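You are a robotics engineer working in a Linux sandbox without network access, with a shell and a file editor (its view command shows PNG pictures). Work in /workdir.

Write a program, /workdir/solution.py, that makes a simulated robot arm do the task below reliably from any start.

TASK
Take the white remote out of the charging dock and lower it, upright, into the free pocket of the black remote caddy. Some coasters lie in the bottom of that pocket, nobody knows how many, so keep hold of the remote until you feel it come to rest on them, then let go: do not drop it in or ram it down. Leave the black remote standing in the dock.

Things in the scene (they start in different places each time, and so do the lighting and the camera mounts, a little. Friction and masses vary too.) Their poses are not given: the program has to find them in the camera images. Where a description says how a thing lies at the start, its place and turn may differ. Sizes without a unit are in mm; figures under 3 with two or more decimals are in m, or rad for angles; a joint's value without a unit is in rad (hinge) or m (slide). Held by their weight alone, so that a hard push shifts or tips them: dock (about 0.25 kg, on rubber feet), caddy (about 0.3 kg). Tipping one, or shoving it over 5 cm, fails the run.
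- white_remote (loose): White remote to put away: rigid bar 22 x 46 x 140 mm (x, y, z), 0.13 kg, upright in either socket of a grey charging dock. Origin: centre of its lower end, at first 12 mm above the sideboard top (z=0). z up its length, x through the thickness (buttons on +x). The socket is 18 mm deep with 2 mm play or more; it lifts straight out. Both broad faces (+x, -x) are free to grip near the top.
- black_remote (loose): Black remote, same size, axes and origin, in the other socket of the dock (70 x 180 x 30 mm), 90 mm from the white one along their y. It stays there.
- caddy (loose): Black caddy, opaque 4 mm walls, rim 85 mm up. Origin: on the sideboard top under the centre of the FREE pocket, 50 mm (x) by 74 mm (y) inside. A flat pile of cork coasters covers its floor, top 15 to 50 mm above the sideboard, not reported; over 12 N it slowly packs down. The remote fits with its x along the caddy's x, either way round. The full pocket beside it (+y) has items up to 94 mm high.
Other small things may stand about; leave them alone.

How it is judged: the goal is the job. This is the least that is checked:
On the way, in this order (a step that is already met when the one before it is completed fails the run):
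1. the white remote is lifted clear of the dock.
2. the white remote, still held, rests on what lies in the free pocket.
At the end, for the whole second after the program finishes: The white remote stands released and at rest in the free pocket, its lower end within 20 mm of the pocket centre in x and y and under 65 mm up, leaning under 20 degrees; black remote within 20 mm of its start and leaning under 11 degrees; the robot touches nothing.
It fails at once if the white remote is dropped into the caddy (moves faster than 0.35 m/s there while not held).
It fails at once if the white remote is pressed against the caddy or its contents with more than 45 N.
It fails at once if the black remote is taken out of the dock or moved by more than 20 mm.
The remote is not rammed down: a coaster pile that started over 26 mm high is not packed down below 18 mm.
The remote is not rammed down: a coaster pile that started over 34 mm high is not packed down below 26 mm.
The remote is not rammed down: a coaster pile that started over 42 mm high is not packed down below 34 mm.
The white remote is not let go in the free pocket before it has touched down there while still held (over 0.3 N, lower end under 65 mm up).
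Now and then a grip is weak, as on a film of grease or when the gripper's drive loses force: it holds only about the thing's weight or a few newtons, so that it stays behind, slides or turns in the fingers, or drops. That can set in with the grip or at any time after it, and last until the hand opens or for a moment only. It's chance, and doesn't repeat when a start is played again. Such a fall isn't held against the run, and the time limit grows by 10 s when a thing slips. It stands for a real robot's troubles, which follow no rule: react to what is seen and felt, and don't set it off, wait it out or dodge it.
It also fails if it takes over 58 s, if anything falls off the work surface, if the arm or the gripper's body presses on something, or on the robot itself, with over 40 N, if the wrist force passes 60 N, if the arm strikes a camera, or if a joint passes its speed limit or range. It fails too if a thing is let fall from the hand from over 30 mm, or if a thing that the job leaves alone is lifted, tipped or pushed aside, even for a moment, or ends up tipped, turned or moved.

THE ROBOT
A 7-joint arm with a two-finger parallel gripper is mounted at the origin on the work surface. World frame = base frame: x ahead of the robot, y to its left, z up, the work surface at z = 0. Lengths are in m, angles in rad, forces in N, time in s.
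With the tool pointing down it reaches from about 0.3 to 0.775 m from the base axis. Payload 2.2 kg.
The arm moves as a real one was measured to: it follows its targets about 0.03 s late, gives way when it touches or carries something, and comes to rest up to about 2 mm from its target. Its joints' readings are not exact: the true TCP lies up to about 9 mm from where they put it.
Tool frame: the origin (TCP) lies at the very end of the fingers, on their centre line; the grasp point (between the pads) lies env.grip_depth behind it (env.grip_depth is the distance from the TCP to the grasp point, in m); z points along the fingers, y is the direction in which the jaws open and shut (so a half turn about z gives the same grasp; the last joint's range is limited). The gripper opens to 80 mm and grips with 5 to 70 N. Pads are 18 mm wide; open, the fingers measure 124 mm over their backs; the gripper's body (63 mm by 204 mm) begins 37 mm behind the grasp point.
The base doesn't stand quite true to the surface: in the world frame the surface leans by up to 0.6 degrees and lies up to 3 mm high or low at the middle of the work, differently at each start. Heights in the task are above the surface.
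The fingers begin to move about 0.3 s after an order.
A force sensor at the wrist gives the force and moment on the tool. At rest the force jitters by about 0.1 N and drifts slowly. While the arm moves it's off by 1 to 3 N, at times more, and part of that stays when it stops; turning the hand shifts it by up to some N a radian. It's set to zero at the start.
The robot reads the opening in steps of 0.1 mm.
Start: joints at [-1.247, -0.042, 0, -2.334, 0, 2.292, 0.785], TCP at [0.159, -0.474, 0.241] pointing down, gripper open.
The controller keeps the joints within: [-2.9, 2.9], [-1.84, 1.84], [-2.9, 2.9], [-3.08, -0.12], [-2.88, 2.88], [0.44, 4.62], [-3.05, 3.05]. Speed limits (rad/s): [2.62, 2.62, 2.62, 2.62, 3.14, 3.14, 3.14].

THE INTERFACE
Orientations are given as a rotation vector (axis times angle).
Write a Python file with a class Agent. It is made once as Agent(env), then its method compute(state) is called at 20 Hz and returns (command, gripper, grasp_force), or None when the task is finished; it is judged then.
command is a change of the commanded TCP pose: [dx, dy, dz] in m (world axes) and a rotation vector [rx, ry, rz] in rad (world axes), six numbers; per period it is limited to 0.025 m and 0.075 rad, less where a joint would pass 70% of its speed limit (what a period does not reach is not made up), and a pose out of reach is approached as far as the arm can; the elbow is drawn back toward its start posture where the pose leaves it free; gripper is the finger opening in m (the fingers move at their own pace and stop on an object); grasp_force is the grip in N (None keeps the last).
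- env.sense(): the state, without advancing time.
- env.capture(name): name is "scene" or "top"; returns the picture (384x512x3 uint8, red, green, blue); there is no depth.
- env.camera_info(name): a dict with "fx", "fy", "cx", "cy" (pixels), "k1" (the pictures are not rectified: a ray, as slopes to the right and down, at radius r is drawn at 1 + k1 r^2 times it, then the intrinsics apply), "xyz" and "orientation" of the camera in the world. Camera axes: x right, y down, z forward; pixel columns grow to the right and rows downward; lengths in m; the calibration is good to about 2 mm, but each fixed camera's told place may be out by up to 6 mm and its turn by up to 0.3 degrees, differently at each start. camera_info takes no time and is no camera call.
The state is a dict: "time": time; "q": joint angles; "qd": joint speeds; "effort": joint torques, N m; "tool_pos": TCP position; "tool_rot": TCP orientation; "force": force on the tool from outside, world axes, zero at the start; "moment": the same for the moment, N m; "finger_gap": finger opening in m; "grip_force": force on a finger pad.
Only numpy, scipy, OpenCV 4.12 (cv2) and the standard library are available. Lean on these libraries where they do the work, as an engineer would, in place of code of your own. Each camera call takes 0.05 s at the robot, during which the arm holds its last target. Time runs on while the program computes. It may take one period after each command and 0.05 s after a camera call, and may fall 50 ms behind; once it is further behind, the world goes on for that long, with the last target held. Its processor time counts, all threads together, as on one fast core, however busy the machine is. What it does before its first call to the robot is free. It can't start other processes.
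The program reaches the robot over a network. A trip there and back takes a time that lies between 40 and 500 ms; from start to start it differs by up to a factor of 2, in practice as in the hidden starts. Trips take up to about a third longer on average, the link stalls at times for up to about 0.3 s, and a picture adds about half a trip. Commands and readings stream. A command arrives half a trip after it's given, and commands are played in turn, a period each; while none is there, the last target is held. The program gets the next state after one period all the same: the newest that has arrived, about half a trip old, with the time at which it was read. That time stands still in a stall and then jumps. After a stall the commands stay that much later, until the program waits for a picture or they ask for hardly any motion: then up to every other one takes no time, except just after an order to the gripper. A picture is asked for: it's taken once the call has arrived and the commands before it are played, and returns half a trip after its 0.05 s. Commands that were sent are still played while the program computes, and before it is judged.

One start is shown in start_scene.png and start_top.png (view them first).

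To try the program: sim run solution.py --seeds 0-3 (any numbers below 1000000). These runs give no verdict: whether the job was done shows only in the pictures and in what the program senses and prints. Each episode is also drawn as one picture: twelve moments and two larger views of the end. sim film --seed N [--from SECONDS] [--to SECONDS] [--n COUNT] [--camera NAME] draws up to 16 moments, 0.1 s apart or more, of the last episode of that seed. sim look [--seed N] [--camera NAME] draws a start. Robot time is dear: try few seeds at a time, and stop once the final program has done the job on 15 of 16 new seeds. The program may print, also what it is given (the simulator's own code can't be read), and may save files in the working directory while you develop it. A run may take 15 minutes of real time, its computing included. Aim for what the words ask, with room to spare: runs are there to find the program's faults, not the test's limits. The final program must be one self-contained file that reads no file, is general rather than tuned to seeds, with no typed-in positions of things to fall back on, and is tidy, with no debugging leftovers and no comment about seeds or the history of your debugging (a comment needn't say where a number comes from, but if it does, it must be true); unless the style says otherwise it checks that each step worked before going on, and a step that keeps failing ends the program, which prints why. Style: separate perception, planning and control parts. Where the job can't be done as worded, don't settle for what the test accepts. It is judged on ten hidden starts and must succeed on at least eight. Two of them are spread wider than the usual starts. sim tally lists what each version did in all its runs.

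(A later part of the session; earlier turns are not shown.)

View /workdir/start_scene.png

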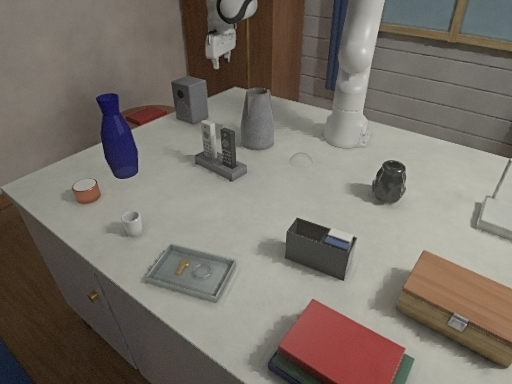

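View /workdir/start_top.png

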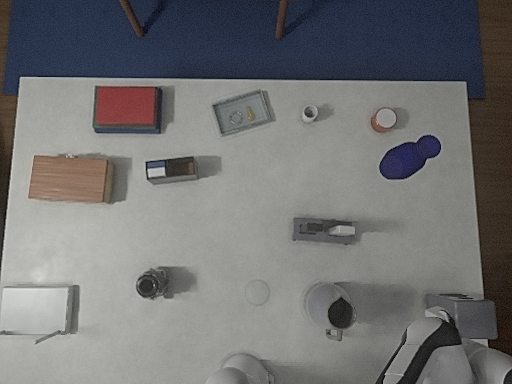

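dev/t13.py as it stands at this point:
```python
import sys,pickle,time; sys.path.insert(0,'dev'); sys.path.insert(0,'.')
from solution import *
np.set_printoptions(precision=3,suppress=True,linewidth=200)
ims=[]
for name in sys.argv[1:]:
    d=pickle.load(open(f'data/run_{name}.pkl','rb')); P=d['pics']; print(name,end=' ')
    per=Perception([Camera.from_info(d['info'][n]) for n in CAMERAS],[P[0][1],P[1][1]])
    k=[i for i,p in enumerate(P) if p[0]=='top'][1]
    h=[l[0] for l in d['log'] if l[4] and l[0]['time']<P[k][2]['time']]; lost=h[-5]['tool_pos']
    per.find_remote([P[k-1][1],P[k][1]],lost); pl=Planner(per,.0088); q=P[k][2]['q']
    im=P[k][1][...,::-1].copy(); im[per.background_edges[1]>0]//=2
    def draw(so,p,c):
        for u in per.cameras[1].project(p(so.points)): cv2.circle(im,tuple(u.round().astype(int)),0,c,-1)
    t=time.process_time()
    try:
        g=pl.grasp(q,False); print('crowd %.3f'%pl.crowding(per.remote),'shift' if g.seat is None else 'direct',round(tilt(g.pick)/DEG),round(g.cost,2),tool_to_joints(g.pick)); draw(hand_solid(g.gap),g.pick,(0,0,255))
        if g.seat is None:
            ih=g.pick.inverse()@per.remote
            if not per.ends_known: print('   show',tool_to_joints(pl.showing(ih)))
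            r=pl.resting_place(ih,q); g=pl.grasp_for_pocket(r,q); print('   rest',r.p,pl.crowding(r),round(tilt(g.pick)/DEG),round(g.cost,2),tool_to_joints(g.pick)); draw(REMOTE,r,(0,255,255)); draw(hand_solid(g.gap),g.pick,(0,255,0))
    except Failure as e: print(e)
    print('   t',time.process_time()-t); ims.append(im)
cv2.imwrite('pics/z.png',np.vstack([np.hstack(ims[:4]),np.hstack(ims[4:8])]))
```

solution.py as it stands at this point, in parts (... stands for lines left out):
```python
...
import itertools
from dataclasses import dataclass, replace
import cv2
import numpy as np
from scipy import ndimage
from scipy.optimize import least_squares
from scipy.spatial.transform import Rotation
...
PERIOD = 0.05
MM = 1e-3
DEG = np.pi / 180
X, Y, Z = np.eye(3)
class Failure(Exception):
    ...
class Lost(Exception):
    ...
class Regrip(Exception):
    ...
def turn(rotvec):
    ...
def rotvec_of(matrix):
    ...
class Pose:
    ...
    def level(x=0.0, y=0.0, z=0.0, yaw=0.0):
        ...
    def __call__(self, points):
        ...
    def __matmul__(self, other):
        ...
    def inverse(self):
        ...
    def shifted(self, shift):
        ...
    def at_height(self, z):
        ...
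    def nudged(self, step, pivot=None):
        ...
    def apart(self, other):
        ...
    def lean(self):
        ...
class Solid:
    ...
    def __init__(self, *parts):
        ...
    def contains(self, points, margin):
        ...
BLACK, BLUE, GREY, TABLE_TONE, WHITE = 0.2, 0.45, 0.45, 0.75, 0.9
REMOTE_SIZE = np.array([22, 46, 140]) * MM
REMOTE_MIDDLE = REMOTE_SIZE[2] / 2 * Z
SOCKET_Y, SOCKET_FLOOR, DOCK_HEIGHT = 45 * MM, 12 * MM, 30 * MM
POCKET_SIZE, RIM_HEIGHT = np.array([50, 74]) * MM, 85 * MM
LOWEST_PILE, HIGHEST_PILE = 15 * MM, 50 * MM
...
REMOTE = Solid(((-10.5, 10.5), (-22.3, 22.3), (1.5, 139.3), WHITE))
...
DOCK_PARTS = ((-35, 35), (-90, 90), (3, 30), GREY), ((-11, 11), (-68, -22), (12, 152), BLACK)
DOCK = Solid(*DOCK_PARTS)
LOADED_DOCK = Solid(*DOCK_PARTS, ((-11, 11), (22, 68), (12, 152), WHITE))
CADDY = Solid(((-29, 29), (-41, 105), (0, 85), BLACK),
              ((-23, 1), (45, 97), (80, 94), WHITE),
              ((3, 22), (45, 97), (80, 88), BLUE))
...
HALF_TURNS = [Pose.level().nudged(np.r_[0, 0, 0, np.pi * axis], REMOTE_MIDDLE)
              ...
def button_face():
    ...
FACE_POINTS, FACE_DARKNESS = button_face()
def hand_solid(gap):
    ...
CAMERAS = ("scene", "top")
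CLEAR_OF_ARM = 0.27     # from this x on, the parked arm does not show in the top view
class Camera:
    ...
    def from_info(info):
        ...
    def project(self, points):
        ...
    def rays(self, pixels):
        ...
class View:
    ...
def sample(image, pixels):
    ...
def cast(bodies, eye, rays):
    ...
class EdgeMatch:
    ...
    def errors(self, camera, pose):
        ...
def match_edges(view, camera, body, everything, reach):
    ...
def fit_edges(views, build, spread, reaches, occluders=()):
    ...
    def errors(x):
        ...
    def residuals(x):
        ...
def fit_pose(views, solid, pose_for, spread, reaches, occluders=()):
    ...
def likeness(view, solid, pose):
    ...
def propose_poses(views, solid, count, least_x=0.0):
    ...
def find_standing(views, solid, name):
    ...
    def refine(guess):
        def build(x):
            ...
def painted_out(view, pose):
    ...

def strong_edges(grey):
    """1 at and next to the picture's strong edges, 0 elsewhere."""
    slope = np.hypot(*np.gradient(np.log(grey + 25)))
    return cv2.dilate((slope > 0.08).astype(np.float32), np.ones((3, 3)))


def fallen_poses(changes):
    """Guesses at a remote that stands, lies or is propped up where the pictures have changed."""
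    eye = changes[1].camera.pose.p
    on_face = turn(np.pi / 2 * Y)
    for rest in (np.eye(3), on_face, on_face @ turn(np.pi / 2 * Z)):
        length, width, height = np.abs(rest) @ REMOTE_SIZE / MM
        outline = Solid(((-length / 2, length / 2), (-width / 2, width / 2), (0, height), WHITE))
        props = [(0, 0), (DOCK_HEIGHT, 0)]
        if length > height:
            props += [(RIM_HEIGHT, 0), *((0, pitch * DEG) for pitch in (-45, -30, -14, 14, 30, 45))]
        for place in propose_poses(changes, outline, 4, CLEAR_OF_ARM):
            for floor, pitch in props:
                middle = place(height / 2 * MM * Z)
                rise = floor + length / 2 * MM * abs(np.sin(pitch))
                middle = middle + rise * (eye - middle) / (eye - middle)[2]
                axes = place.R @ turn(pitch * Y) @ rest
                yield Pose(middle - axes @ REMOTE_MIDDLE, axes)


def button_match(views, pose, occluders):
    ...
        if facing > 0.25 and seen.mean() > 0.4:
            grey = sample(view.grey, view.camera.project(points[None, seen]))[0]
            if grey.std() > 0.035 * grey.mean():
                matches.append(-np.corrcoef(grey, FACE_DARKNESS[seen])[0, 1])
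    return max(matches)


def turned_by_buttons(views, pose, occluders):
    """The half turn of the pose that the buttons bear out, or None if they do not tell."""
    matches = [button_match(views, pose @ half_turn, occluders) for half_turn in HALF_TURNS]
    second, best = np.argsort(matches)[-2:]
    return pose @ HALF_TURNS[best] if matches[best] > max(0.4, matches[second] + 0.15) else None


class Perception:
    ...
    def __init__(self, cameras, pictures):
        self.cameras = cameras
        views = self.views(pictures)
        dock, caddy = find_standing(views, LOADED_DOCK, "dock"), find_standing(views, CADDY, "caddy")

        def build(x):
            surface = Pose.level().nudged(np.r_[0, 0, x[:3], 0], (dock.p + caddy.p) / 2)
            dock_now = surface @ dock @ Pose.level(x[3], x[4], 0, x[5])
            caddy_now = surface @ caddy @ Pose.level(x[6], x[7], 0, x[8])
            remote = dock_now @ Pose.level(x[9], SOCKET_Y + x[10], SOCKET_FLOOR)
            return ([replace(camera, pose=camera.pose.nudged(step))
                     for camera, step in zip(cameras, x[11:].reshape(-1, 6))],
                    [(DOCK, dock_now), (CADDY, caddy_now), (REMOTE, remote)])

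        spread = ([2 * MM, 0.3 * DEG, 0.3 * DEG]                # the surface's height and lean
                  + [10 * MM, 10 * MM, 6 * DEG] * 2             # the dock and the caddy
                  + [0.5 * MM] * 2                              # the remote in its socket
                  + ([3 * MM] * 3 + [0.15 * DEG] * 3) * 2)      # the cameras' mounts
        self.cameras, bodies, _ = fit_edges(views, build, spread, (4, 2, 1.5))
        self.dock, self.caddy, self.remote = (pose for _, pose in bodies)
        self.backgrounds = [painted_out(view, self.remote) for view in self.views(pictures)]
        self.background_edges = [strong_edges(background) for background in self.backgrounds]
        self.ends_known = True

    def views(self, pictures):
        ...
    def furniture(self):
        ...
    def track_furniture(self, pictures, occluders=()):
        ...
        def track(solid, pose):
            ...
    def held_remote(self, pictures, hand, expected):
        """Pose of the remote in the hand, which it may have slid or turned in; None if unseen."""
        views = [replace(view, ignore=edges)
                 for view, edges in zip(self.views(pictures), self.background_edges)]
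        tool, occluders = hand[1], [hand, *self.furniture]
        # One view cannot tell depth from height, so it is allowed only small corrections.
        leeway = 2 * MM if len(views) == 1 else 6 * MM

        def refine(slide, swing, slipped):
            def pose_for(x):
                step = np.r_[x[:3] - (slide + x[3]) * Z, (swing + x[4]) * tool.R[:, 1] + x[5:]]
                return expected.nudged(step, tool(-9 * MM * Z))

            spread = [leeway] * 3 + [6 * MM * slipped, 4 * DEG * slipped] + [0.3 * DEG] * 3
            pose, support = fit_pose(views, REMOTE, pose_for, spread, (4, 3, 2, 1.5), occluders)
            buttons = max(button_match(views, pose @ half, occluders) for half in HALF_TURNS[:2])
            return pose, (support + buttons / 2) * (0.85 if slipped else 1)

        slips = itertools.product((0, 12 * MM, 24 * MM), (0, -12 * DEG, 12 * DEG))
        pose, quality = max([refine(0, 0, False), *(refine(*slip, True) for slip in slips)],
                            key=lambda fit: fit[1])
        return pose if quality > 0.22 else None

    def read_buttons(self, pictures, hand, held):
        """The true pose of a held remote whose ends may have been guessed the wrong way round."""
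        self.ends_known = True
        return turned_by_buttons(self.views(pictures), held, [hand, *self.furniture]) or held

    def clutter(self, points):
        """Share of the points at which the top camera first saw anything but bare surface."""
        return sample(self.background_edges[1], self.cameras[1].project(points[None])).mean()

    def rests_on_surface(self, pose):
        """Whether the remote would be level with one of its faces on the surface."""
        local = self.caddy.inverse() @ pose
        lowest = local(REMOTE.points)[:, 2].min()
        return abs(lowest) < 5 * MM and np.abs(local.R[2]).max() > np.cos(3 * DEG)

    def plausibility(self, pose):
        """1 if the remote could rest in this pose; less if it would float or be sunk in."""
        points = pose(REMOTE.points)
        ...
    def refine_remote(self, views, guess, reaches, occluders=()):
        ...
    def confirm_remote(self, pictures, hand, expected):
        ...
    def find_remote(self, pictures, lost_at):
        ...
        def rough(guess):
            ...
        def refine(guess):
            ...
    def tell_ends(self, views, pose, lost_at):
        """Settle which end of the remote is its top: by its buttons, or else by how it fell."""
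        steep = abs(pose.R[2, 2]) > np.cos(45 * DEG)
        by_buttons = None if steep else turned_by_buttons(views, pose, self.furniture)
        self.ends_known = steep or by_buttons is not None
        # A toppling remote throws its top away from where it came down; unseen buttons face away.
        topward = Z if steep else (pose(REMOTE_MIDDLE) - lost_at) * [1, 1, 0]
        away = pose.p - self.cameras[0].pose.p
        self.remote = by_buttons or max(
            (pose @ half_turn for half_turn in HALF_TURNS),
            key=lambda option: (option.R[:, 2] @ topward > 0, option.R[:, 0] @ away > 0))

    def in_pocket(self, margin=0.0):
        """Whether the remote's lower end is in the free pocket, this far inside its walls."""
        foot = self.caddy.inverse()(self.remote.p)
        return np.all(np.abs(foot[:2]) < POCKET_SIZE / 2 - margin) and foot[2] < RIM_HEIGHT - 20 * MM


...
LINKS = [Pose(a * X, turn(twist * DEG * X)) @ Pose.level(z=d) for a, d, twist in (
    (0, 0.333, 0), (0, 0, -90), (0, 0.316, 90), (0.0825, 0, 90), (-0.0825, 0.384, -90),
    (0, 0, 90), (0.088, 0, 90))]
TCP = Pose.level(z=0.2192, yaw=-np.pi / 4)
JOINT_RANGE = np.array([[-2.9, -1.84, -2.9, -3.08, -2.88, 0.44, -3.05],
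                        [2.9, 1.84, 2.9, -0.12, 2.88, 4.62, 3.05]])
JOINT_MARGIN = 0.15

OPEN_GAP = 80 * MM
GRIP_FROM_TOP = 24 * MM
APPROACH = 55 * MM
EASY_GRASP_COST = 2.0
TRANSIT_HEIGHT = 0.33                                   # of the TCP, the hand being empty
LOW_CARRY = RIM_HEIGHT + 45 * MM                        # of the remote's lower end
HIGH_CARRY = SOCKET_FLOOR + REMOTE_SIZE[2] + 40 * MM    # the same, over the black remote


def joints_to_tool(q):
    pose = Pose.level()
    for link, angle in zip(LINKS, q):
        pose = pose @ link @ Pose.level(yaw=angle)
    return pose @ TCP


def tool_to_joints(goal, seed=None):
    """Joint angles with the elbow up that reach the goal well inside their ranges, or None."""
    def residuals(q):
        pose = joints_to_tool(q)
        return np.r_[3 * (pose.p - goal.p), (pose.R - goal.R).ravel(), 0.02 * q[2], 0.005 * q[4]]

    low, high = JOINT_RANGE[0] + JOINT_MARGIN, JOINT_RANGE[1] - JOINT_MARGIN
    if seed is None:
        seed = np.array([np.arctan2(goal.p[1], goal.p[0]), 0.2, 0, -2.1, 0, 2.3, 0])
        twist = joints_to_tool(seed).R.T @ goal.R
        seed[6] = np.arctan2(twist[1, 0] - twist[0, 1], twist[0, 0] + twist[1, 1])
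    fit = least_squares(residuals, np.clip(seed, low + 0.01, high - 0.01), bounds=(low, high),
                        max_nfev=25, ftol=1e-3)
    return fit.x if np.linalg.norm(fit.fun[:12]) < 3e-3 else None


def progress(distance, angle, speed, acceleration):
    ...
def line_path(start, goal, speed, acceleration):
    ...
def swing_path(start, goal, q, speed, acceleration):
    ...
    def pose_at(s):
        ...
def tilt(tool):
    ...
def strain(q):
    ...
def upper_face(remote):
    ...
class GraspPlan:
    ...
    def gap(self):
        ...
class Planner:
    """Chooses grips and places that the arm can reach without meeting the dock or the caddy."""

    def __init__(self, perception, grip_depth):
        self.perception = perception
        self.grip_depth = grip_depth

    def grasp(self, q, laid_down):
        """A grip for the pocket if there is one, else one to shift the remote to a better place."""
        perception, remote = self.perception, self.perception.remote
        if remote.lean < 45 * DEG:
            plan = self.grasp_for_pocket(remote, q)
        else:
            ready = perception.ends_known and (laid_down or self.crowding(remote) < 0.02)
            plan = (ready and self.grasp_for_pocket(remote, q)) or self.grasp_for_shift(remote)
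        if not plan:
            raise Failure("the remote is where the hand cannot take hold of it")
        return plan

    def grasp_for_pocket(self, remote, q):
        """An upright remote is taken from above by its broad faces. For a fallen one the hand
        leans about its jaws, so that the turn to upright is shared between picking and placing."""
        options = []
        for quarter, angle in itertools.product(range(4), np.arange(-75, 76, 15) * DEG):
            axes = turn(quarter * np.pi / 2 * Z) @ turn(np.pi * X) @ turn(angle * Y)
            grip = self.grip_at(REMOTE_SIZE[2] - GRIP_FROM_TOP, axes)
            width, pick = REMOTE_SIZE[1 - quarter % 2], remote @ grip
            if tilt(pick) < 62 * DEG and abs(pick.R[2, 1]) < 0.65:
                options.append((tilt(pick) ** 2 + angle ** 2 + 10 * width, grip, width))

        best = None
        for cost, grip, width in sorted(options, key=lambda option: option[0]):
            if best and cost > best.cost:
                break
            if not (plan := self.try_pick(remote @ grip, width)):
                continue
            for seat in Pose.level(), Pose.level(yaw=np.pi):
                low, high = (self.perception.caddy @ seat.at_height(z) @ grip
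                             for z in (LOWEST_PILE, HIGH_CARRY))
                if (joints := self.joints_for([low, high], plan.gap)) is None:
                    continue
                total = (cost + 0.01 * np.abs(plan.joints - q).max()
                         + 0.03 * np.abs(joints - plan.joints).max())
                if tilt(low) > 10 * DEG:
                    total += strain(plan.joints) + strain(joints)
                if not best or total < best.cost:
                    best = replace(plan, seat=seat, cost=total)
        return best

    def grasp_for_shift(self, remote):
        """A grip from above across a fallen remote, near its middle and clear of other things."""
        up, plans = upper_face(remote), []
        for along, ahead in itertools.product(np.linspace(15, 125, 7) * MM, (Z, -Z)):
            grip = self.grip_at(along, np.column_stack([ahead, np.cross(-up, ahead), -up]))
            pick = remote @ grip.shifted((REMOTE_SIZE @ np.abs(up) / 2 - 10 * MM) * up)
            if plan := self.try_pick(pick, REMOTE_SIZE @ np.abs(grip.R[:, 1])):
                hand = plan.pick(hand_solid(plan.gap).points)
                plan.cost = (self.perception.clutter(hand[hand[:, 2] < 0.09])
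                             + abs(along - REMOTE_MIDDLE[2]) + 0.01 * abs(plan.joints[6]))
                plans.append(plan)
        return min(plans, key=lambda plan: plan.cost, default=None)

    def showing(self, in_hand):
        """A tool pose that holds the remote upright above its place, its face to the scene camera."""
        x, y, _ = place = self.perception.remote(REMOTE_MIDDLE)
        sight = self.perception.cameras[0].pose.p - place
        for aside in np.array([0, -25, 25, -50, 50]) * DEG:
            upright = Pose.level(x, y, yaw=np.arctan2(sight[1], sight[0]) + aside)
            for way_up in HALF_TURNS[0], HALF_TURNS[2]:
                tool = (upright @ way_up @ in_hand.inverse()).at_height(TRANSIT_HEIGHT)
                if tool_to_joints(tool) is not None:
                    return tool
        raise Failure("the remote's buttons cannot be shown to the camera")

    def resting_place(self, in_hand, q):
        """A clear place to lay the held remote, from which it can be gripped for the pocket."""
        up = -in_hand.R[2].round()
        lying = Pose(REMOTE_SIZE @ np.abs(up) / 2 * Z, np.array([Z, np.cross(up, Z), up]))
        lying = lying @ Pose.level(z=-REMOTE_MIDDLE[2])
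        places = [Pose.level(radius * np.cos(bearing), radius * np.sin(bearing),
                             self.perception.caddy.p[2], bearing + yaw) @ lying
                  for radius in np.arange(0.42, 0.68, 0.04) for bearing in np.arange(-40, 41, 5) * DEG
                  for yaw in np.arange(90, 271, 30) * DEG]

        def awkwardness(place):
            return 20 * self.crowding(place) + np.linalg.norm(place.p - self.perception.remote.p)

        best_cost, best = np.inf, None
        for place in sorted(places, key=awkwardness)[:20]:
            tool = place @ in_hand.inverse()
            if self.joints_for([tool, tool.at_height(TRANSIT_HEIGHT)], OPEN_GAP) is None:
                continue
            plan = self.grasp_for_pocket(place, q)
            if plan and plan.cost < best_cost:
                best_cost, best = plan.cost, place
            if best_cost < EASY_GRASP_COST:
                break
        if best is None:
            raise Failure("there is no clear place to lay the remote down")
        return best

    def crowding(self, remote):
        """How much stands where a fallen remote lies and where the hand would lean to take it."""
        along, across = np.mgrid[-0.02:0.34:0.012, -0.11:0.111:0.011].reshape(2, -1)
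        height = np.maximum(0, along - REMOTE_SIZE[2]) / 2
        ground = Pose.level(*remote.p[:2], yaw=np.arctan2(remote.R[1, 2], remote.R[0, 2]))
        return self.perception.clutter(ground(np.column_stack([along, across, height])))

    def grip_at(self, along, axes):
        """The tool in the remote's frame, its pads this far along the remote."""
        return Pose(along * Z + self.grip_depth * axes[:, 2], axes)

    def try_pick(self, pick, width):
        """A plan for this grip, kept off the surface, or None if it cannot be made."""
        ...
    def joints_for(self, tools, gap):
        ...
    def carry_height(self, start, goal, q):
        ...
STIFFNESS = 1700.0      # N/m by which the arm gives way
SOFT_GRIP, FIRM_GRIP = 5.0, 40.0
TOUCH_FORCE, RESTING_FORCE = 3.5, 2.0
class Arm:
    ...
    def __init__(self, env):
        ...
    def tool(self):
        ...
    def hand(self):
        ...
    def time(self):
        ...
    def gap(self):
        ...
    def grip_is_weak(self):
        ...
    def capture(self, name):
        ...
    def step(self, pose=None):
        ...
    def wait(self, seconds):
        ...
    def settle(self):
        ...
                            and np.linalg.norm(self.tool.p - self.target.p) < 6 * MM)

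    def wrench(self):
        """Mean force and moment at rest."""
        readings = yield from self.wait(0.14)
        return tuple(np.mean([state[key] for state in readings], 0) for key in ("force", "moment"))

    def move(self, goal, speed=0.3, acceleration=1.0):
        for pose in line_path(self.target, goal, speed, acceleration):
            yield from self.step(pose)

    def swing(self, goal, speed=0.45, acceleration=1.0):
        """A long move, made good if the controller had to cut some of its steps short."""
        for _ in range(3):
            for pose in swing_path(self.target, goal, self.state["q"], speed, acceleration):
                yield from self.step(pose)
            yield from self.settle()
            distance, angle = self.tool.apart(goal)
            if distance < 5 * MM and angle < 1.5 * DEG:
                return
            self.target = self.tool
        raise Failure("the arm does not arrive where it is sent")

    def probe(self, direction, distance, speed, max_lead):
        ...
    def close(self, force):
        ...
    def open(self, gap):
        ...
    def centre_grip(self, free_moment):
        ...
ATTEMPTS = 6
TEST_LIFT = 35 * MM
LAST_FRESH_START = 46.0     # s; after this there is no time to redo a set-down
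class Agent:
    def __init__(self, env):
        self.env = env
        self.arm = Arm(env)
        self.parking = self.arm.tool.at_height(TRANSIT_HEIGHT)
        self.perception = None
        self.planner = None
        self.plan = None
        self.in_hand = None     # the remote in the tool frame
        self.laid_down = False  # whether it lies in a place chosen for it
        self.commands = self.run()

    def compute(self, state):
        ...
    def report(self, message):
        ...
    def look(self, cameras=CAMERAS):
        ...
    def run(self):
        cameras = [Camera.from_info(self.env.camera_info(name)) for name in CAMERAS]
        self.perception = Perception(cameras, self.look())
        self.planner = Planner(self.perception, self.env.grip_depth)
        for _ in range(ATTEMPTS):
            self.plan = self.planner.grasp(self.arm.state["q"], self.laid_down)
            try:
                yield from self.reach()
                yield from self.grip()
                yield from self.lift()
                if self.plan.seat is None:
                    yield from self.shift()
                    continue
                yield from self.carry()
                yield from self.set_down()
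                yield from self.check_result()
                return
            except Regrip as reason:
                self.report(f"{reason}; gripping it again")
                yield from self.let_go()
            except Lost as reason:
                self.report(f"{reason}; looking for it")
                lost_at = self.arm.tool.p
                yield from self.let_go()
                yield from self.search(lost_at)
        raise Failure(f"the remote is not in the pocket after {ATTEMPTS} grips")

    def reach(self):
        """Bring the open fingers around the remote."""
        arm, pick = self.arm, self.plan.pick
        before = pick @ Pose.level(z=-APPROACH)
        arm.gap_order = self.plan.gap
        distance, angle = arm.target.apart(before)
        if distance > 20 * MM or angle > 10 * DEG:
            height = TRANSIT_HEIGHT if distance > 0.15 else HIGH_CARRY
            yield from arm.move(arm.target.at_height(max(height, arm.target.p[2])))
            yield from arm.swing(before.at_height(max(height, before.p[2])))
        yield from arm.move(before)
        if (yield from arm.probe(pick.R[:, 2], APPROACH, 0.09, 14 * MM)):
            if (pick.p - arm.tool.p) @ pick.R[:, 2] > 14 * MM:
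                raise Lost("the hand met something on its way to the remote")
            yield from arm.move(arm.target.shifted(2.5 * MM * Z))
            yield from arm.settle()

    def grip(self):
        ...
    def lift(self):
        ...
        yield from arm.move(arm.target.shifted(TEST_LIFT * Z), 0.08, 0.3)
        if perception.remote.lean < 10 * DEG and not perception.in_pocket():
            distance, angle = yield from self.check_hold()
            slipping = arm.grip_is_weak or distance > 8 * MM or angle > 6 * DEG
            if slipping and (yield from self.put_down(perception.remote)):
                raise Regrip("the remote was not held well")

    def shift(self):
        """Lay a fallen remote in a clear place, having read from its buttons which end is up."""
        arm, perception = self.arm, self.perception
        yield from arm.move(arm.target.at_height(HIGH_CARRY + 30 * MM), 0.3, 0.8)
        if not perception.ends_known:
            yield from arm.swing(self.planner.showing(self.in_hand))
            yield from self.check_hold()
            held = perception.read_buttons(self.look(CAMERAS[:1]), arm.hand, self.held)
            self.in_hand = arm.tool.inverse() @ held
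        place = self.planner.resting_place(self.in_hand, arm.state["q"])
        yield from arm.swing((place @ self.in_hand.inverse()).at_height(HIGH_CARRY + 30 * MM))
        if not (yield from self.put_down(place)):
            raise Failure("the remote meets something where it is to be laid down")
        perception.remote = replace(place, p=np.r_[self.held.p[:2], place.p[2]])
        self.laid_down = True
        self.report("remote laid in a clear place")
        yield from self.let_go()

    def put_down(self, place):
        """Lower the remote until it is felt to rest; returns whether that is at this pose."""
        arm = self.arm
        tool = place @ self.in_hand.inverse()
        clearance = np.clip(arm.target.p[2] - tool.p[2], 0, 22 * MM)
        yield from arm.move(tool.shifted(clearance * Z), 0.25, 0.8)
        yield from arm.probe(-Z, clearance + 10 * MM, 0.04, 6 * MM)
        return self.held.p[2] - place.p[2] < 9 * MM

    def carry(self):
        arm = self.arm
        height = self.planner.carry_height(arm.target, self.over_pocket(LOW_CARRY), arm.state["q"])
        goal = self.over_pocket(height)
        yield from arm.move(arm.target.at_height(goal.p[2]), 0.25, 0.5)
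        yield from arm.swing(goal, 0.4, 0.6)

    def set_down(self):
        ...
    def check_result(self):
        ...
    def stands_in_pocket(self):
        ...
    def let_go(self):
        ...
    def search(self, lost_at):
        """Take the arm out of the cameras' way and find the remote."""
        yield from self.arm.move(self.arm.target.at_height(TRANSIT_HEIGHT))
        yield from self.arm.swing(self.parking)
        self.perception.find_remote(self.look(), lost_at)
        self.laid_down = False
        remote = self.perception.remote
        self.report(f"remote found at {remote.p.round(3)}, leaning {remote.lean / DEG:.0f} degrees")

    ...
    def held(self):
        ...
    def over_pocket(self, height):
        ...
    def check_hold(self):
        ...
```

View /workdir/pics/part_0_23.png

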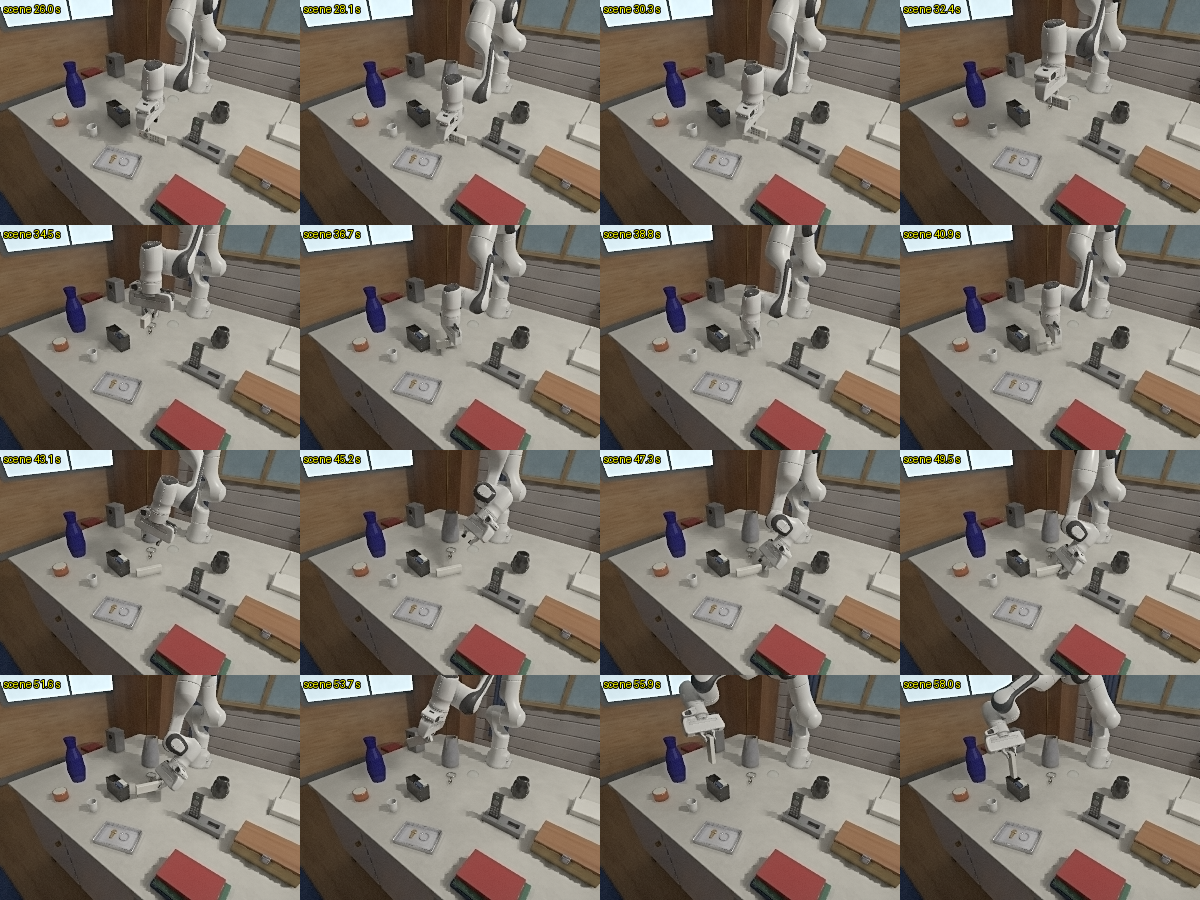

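```bash
cd /workdir; python3 - <<'E'
p='solution.py'; s=open(p).read()
def rep(a,b):
    global s
    assert s.count(a)==1,(s.count(a),a); s=s.replace(a,b)
def between(a,b,new):
    global s
    i=s.index(a); j=s.index(b,i); s=s[:i]+new+s[j:]
rep('''def fallen_poses''','''def not_bare(edges):
    """0 on the largest region without edges, which is the bare surface, and 1 elsewhere."""
    regions, _ = ndimage.label(edges == 0)
    return (regions != 1 + np.bincount(regions.ravel())[1:].argmax()).astype(np.float32)


def fallen_poses''')
rep('''        self.ends_known = True

    def views''','''        self.covered = [not_bare(edges) for edges in self.background_edges]
        self.ends_known = True

    def views''')
between("    def read_buttons","    def rests_on_surface",'''    def read_buttons(self, pictures, hand, held):
        """The half turn by which a held remote, its ends only guessed, differs from the guess."""
        self.ends_known = True
        seen = self.held_remote(pictures, hand, held) or held
        half_turn = half_turn_by_buttons(self.views(pictures), seen, [hand, *self.furniture])
        return half_turn or HALF_TURNS[0]

    def clutter(self, points):
        """Share of the points at which neither camera first saw through to the bare surface."""
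        return np.prod([sample(covered, camera.project(points[None]))
                        for camera, covered in zip(self.cameras, self.covered)], 0).mean()

''')
rep("def turned_by_buttons","def half_turn_by_buttons")
rep("return pose @ HALF_TURNS[best] if","return HALF_TURNS[best] if")
between("        by_buttons = None if steep","    def in_pocket",'''        by_buttons = None if steep else half_turn_by_buttons(views, pose, self.furniture)
        self.ends_known = steep or by_buttons is not None
        # A toppling remote throws its top away from where it came down; unseen buttons face away.
        topward = Z if steep else (pose(REMOTE_MIDDLE) - lost_at) * [1, 1, 0]
        away = pose.p - self.cameras[0].pose.p
        by_fall = max(HALF_TURNS, key=lambda half: ((pose @ half).R[:, 2] @ topward > 0,
                                                    (pose @ half).R[:, 0] @ away > 0))
        self.remote = pose @ (by_buttons or by_fall)

''')
rep("        leeway = 2 * MM if len(views) == 1 else 6 * MM\n","        leeway, reaches = (2 * MM, (4, 3, 2, 1.5)) if len(views) == 1 else (8 * MM, (7, 4, 2, 1.5))\n")
rep("pose_for, spread, (4, 3, 2, 1.5), occluders)\n            buttons","pose_for, spread, reaches, occluders)\n            buttons")
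between("def joints_to_tool","def tool_to_joints",'''def joints_to_tool(q):
    p, R = np.zeros(3), np.eye(3)
    for link, angle in zip(LINKS, q):
        p, R = p + R @ link.p, R @ link.R @ turn(angle * Z)
    return Pose(p, R) @ TCP


''')
between("    def grasp(self","    def grasp_for_pocket",'''    def grasp(self, q):
        """A grip for the pocket if there is one, else one to shift the remote to a better place."""
        remote = self.perception.remote
        plan = self.grasp_for_pocket(remote, q)
        if remote.lean > 45 * DEG and (not plan or plan.cost > WORST_GRASP_COST):
            plan = self.grasp_for_shift(remote) or plan
        if not plan:
            raise Failure("the remote is where the hand cannot take hold of it")
        return plan

''')
rep("np.arange(-75, 76, 15) * DEG):\n            axes","np.arange(-90, 91, 15) * DEG):\n            axes")
rep('''                if tilt(low) > 10 * DEG:
                    total += strain(plan.joints) + strain(joints)
''','''                if remote.lean > 45 * DEG:
                    total += (strain(plan.joints) + strain(joints)
                              + 50 * (self.clutter(plan.pick, plan.gap) + self.clutter(low, plan.gap)))
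''')
between("    def grasp_for_shift","    def showing",'''    def grasp_for_shift(self, remote):
        """A grip from above across a fallen remote, near its middle and clear of other things."""
        up = upper_face(remote)
        width = REMOTE_SIZE @ np.abs(np.cross(up, Z))
        for grips in (((70, 0), (45, 0), (95, 0)), ((20, 0), (120, 0), (15, -30), (125, 30))):
            plans = []
            for (along, lean), ahead in itertools.product(grips, (Z, -Z)):
                axes = np.column_stack([ahead, np.cross(-up, ahead), -up])
                grip = self.grip_at(along * MM, turn(lean * DEG * np.cross(up, Z)) @ axes)
                pick = remote @ grip.shifted((REMOTE_SIZE @ np.abs(up) / 2 - 10 * MM) * up)
                if plan := self.try_pick(pick, width):
                    plan.cost = 50 * self.clutter(plan.pick, plan.gap) + 0.01 * abs(plan.joints[6])
                    plans.append(plan)
            best = min(plans, key=lambda plan: plan.cost, default=None)
            if best and best.cost < 2:
                return best
        return None

''')
between("    def resting_place","    def grip_at",'''    def resting_place(self, in_hand, up, q):
        """A clear place to lay the held remote, this face up, and grip it for the pocket."""
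        lying = Pose(REMOTE_SIZE @ np.abs(up) / 2 * Z, np.array([Z, np.cross(up, Z), up]))
        lying = lying @ Pose.level(z=-REMOTE_MIDDLE[2])
        places = [Pose.level(radius * np.cos(bearing), radius * np.sin(bearing),
                             self.perception.caddy.p[2], bearing + yaw) @ lying
                  for radius in (0.45, 0.5, 0.55, 0.6) for bearing in np.arange(-40, 41, 5) * DEG
                  for yaw in np.array([-120, -90, 90, 120]) * DEG]
        # The room that the remote needs, with a hand leaning over its top end.
        along, across = np.mgrid[-0.03:0.3:0.015, -0.11:0.111:0.011].reshape(2, -1)
        room = lying.inverse()(np.column_stack(
            [along - REMOTE_MIDDLE[2], across, np.maximum(0, along - REMOTE_SIZE[2]) / 2]))

        def awkwardness(place):
            return (20 * self.perception.clutter(place(room))
                    + np.linalg.norm(place.p - self.perception.remote.p))

        for place in sorted(places, key=awkwardness)[:20]:
            tool = place @ in_hand.inverse()
            if self.joints_for([tool, tool.at_height(TRANSIT_HEIGHT)], OPEN_GAP) is not None:
                plan = self.grasp_for_pocket(place, q)
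                if plan and plan.cost < WORST_GRASP_COST - 1:
                    return place
        raise Failure("there is no clear place to lay the remote down")

    def clutter(self, tool, gap):
        return self.perception.clutter(tool(hand_solid(gap).points))

''')
rep("EASY_GRASP_COST = 2.0","WORST_GRASP_COST = 4.5")
rep('self.planner.grasp(self.arm.state["q"], self.laid_down)','self.planner.grasp(self.arm.state["q"])')
rep("        self.laid_down = False  # whether it lies in a place chosen for it\n","")
rep("        self.laid_down = False\n","")
rep('''                if self.plan.seat is None:
                    yield from self.shift()
                    continue
''','''                if not self.perception.ends_known:
                    yield from self.check_ends()
                if self.plan.seat is None:
                    yield from self.shift()
                    raise Regrip("the remote is laid in a clear place")
''')
between("    def shift(self)","    def put_down",'''    def check_ends(self):
        """Show the buttons to the camera; a grip on the wrong end is good for a shift only."""
        arm = self.arm
        yield from arm.move(arm.target.at_height(SHIFT_HEIGHT), 0.35, 1.0)
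        yield from arm.swing(self.planner.showing(self.in_hand), 0.45, 1.0)
        half_turn = self.perception.read_buttons(self.look(), arm.hand, self.held)
        self.in_hand = self.in_hand @ half_turn
        if half_turn.R[2, 2] < 0:
            self.plan.seat = None

    def shift(self):
        """Lay a fallen remote where it can be gripped by its top end."""
        arm = self.arm
        yield from arm.move(arm.target.at_height(max(SHIFT_HEIGHT, arm.target.p[2])), 0.35, 1.0)
        up = upper_face(self.plan.pick @ self.in_hand)
        place = self.planner.resting_place(self.in_hand, up, arm.state["q"])
        yield from arm.swing((place @ self.in_hand.inverse()).at_height(SHIFT_HEIGHT), 0.45, 1.0)
        if not (yield from self.put_down(place)):
            raise Failure("the remote meets something where it is to be laid down")
        self.perception.remote = self.held.at_height(place.p[2])

''')
rep("yield from arm.move(tool.shifted(clearance * Z), 0.25, 0.8)","yield from arm.move(tool.shifted(clearance * Z), 0.35, 1.0)")
rep("height = TRANSIT_HEIGHT if distance > 0.15 else HIGH_CARRY","height = TRANSIT_HEIGHT if distance > 0.15 else SHIFT_HEIGHT")
rep("LOW_CARRY = RIM","SHIFT_HEIGHT = 0.22                                     # of the TCP, with a fallen remote\nLOW_CARRY = RIM")
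rep("def move(self, goal, speed=0.3, acceleration=1.0)","def move(self, goal, speed=0.42, acceleration=1.5)")
rep("def swing(self, goal, speed=0.45, acceleration=1.0)","def swing(self, goal, speed=0.47, acceleration=1.5)")
rep('''        yield from arm.move(arm.target.at_height(goal.p[2]), 0.25, 0.5)
''','''        yield from arm.move(arm.target.at_height(max(goal.p[2], arm.target.p[2])), 0.3, 0.6)
''')
open(p,'w').write(s)
E
python3 - <<'E'
s=open('/workdir/dev/t13.py').read()
s=s.replace("pl.grasp(q,False)","pl.grasp(q)").replace("'crowd %.3f'%pl.crowding(per.remote),","").replace("pl.crowding(r),","").replace("pl.resting_place(ih,q)","pl.resting_place(ih,upper_face(per.remote),q)").replace("per.background_edges[1]","per.covered[1]")
s=s.replace("        if g.seat is None:\n","        if g.seat is not None:\n            ih=g.pick.inverse()@per.remote; low=per.caddy@g.seat.at_height(.015)@ih.inverse(); draw(hand_solid(g.gap),low,(0,255,0)); print('   place',tool_to_joints(low))\n            if not per.ends_known: print('   show',tool_to_joints(pl.showing(ih)))\n        if g.seat is None:\n")
s=s.replace("np.hstack(ims[:4]),np.hstack(ims[4:8])","np.hstack(ims[:4]),np.hstack(ims[4:8]),np.hstack(ims[8:12])").replace("cv2.imwrite","im=P[0][1][...,::-1].copy(); im[per.covered[0]>0]//=2; ims.append(im)\ncv2.imwrite")
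open('/workdir/dev/t13.py','w').write(s)
E
OMP_NUM_THREADS=1 python3 dev/t13.py b_22 b_23 b_24 b_25 b_29 b_31 c_22 c_29 d_22 d_23 d_25
```

View /workdir/pics/z.png

```text
b_22 direct 60 3.59 [ 0.596  1.271 -0.038 -0.96  -0.701  1.449  0.117]
   place [ 0.669  0.223 -0.035 -2.679  0.62   3.444  0.514]
   show [ 0.276  0.024  0.001 -2.199  0.257  2.725  0.37 ]
   t 0.9411643920000001
b_23 shift 0 0.64 [ 0.104  0.688 -0.    -1.882 -0.     2.568 -0.736]
   rest [ 0.488 -0.018  0.024] 15 3.26 [ 0.152  0.383 -0.04  -2.53  -1.132  2.904 -0.173]
   t 2.483375605
b_24 shift 30 1.28 [ 0.123  0.78   0.12  -1.788  0.965  2.777 -0.936]
   rest [0.435 0.223 0.022] 30 3.16 [ 0.188  0.394  0.021 -2.496  1.492  2.665  1.307]
   t 3.896319156999999
b_25 shift 0 0.01 [-0.939  0.668 -0.    -2.013 -0.005  2.68  -0.567]
   show [-1.442  0.65   0.126 -1.528  1.128  1.107  1.671]
   rest [ 0.453 -0.184  0.01 ] 15 3.11 [-0.2    0.423 -0.043 -2.506 -1.193  2.913 -0.114]
   t 2.810409571000001
b_29 shift 0 1.55 [-0.212  0.832  0.    -1.683  0.003  2.516 -0.709]
   show [-0.805  0.427  0.292 -1.901  1.602  1.779  1.6  ]
there is no clear place to lay the remote down
   t 13.625189367999997
b_31 shift 30 1.17 [-0.284  1.053 -0.049 -1.263 -0.688  2.475 -0.802]
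   show [-0.302  0.564 -0.092 -1.729  0.314  3.343  0.57 ]
   rest [ 0.525 -0.362  0.024] 15 3.25 [-0.813  0.604  0.046 -2.114  0.61   2.77  -0.906]
   t 2.254232977000001
c_22 the remote is where the hand cannot take hold of it
   t 0.4259122229999974
c_29 shift 0 1.94 [-0.259  0.749 -0.    -1.849 -0.002  2.598 -1.35 ]
there is no clear place to lay the remote down
   t 15.431002032000002
d_22 direct 0 3.65 [ 0.335  0.796 -0.    -1.758 -0.001  2.556 -0.247]
   place [ 1.644  1.467 -0.807 -2.561  0.75   4.47   1.858]
   show [ 0.141  0.486 -0.001 -2.299 -0.373  4.379  0.913]
   t 0.9891191600000013
Traceback (most recent call last):
  File "/workdir/dev/t13.py", line 6, in <module>
    d=pickle.load(open(f'data/run_{name}.pkl','rb')); P=d['pics']; print(name,end=' ')
                  ~~~~^^^^^^^^^^^^^^^^^^^^^^^^^^^^^
FileNotFoundError: [Errno 2] No such file or directory: 'data/run_d_23.pkl'
```

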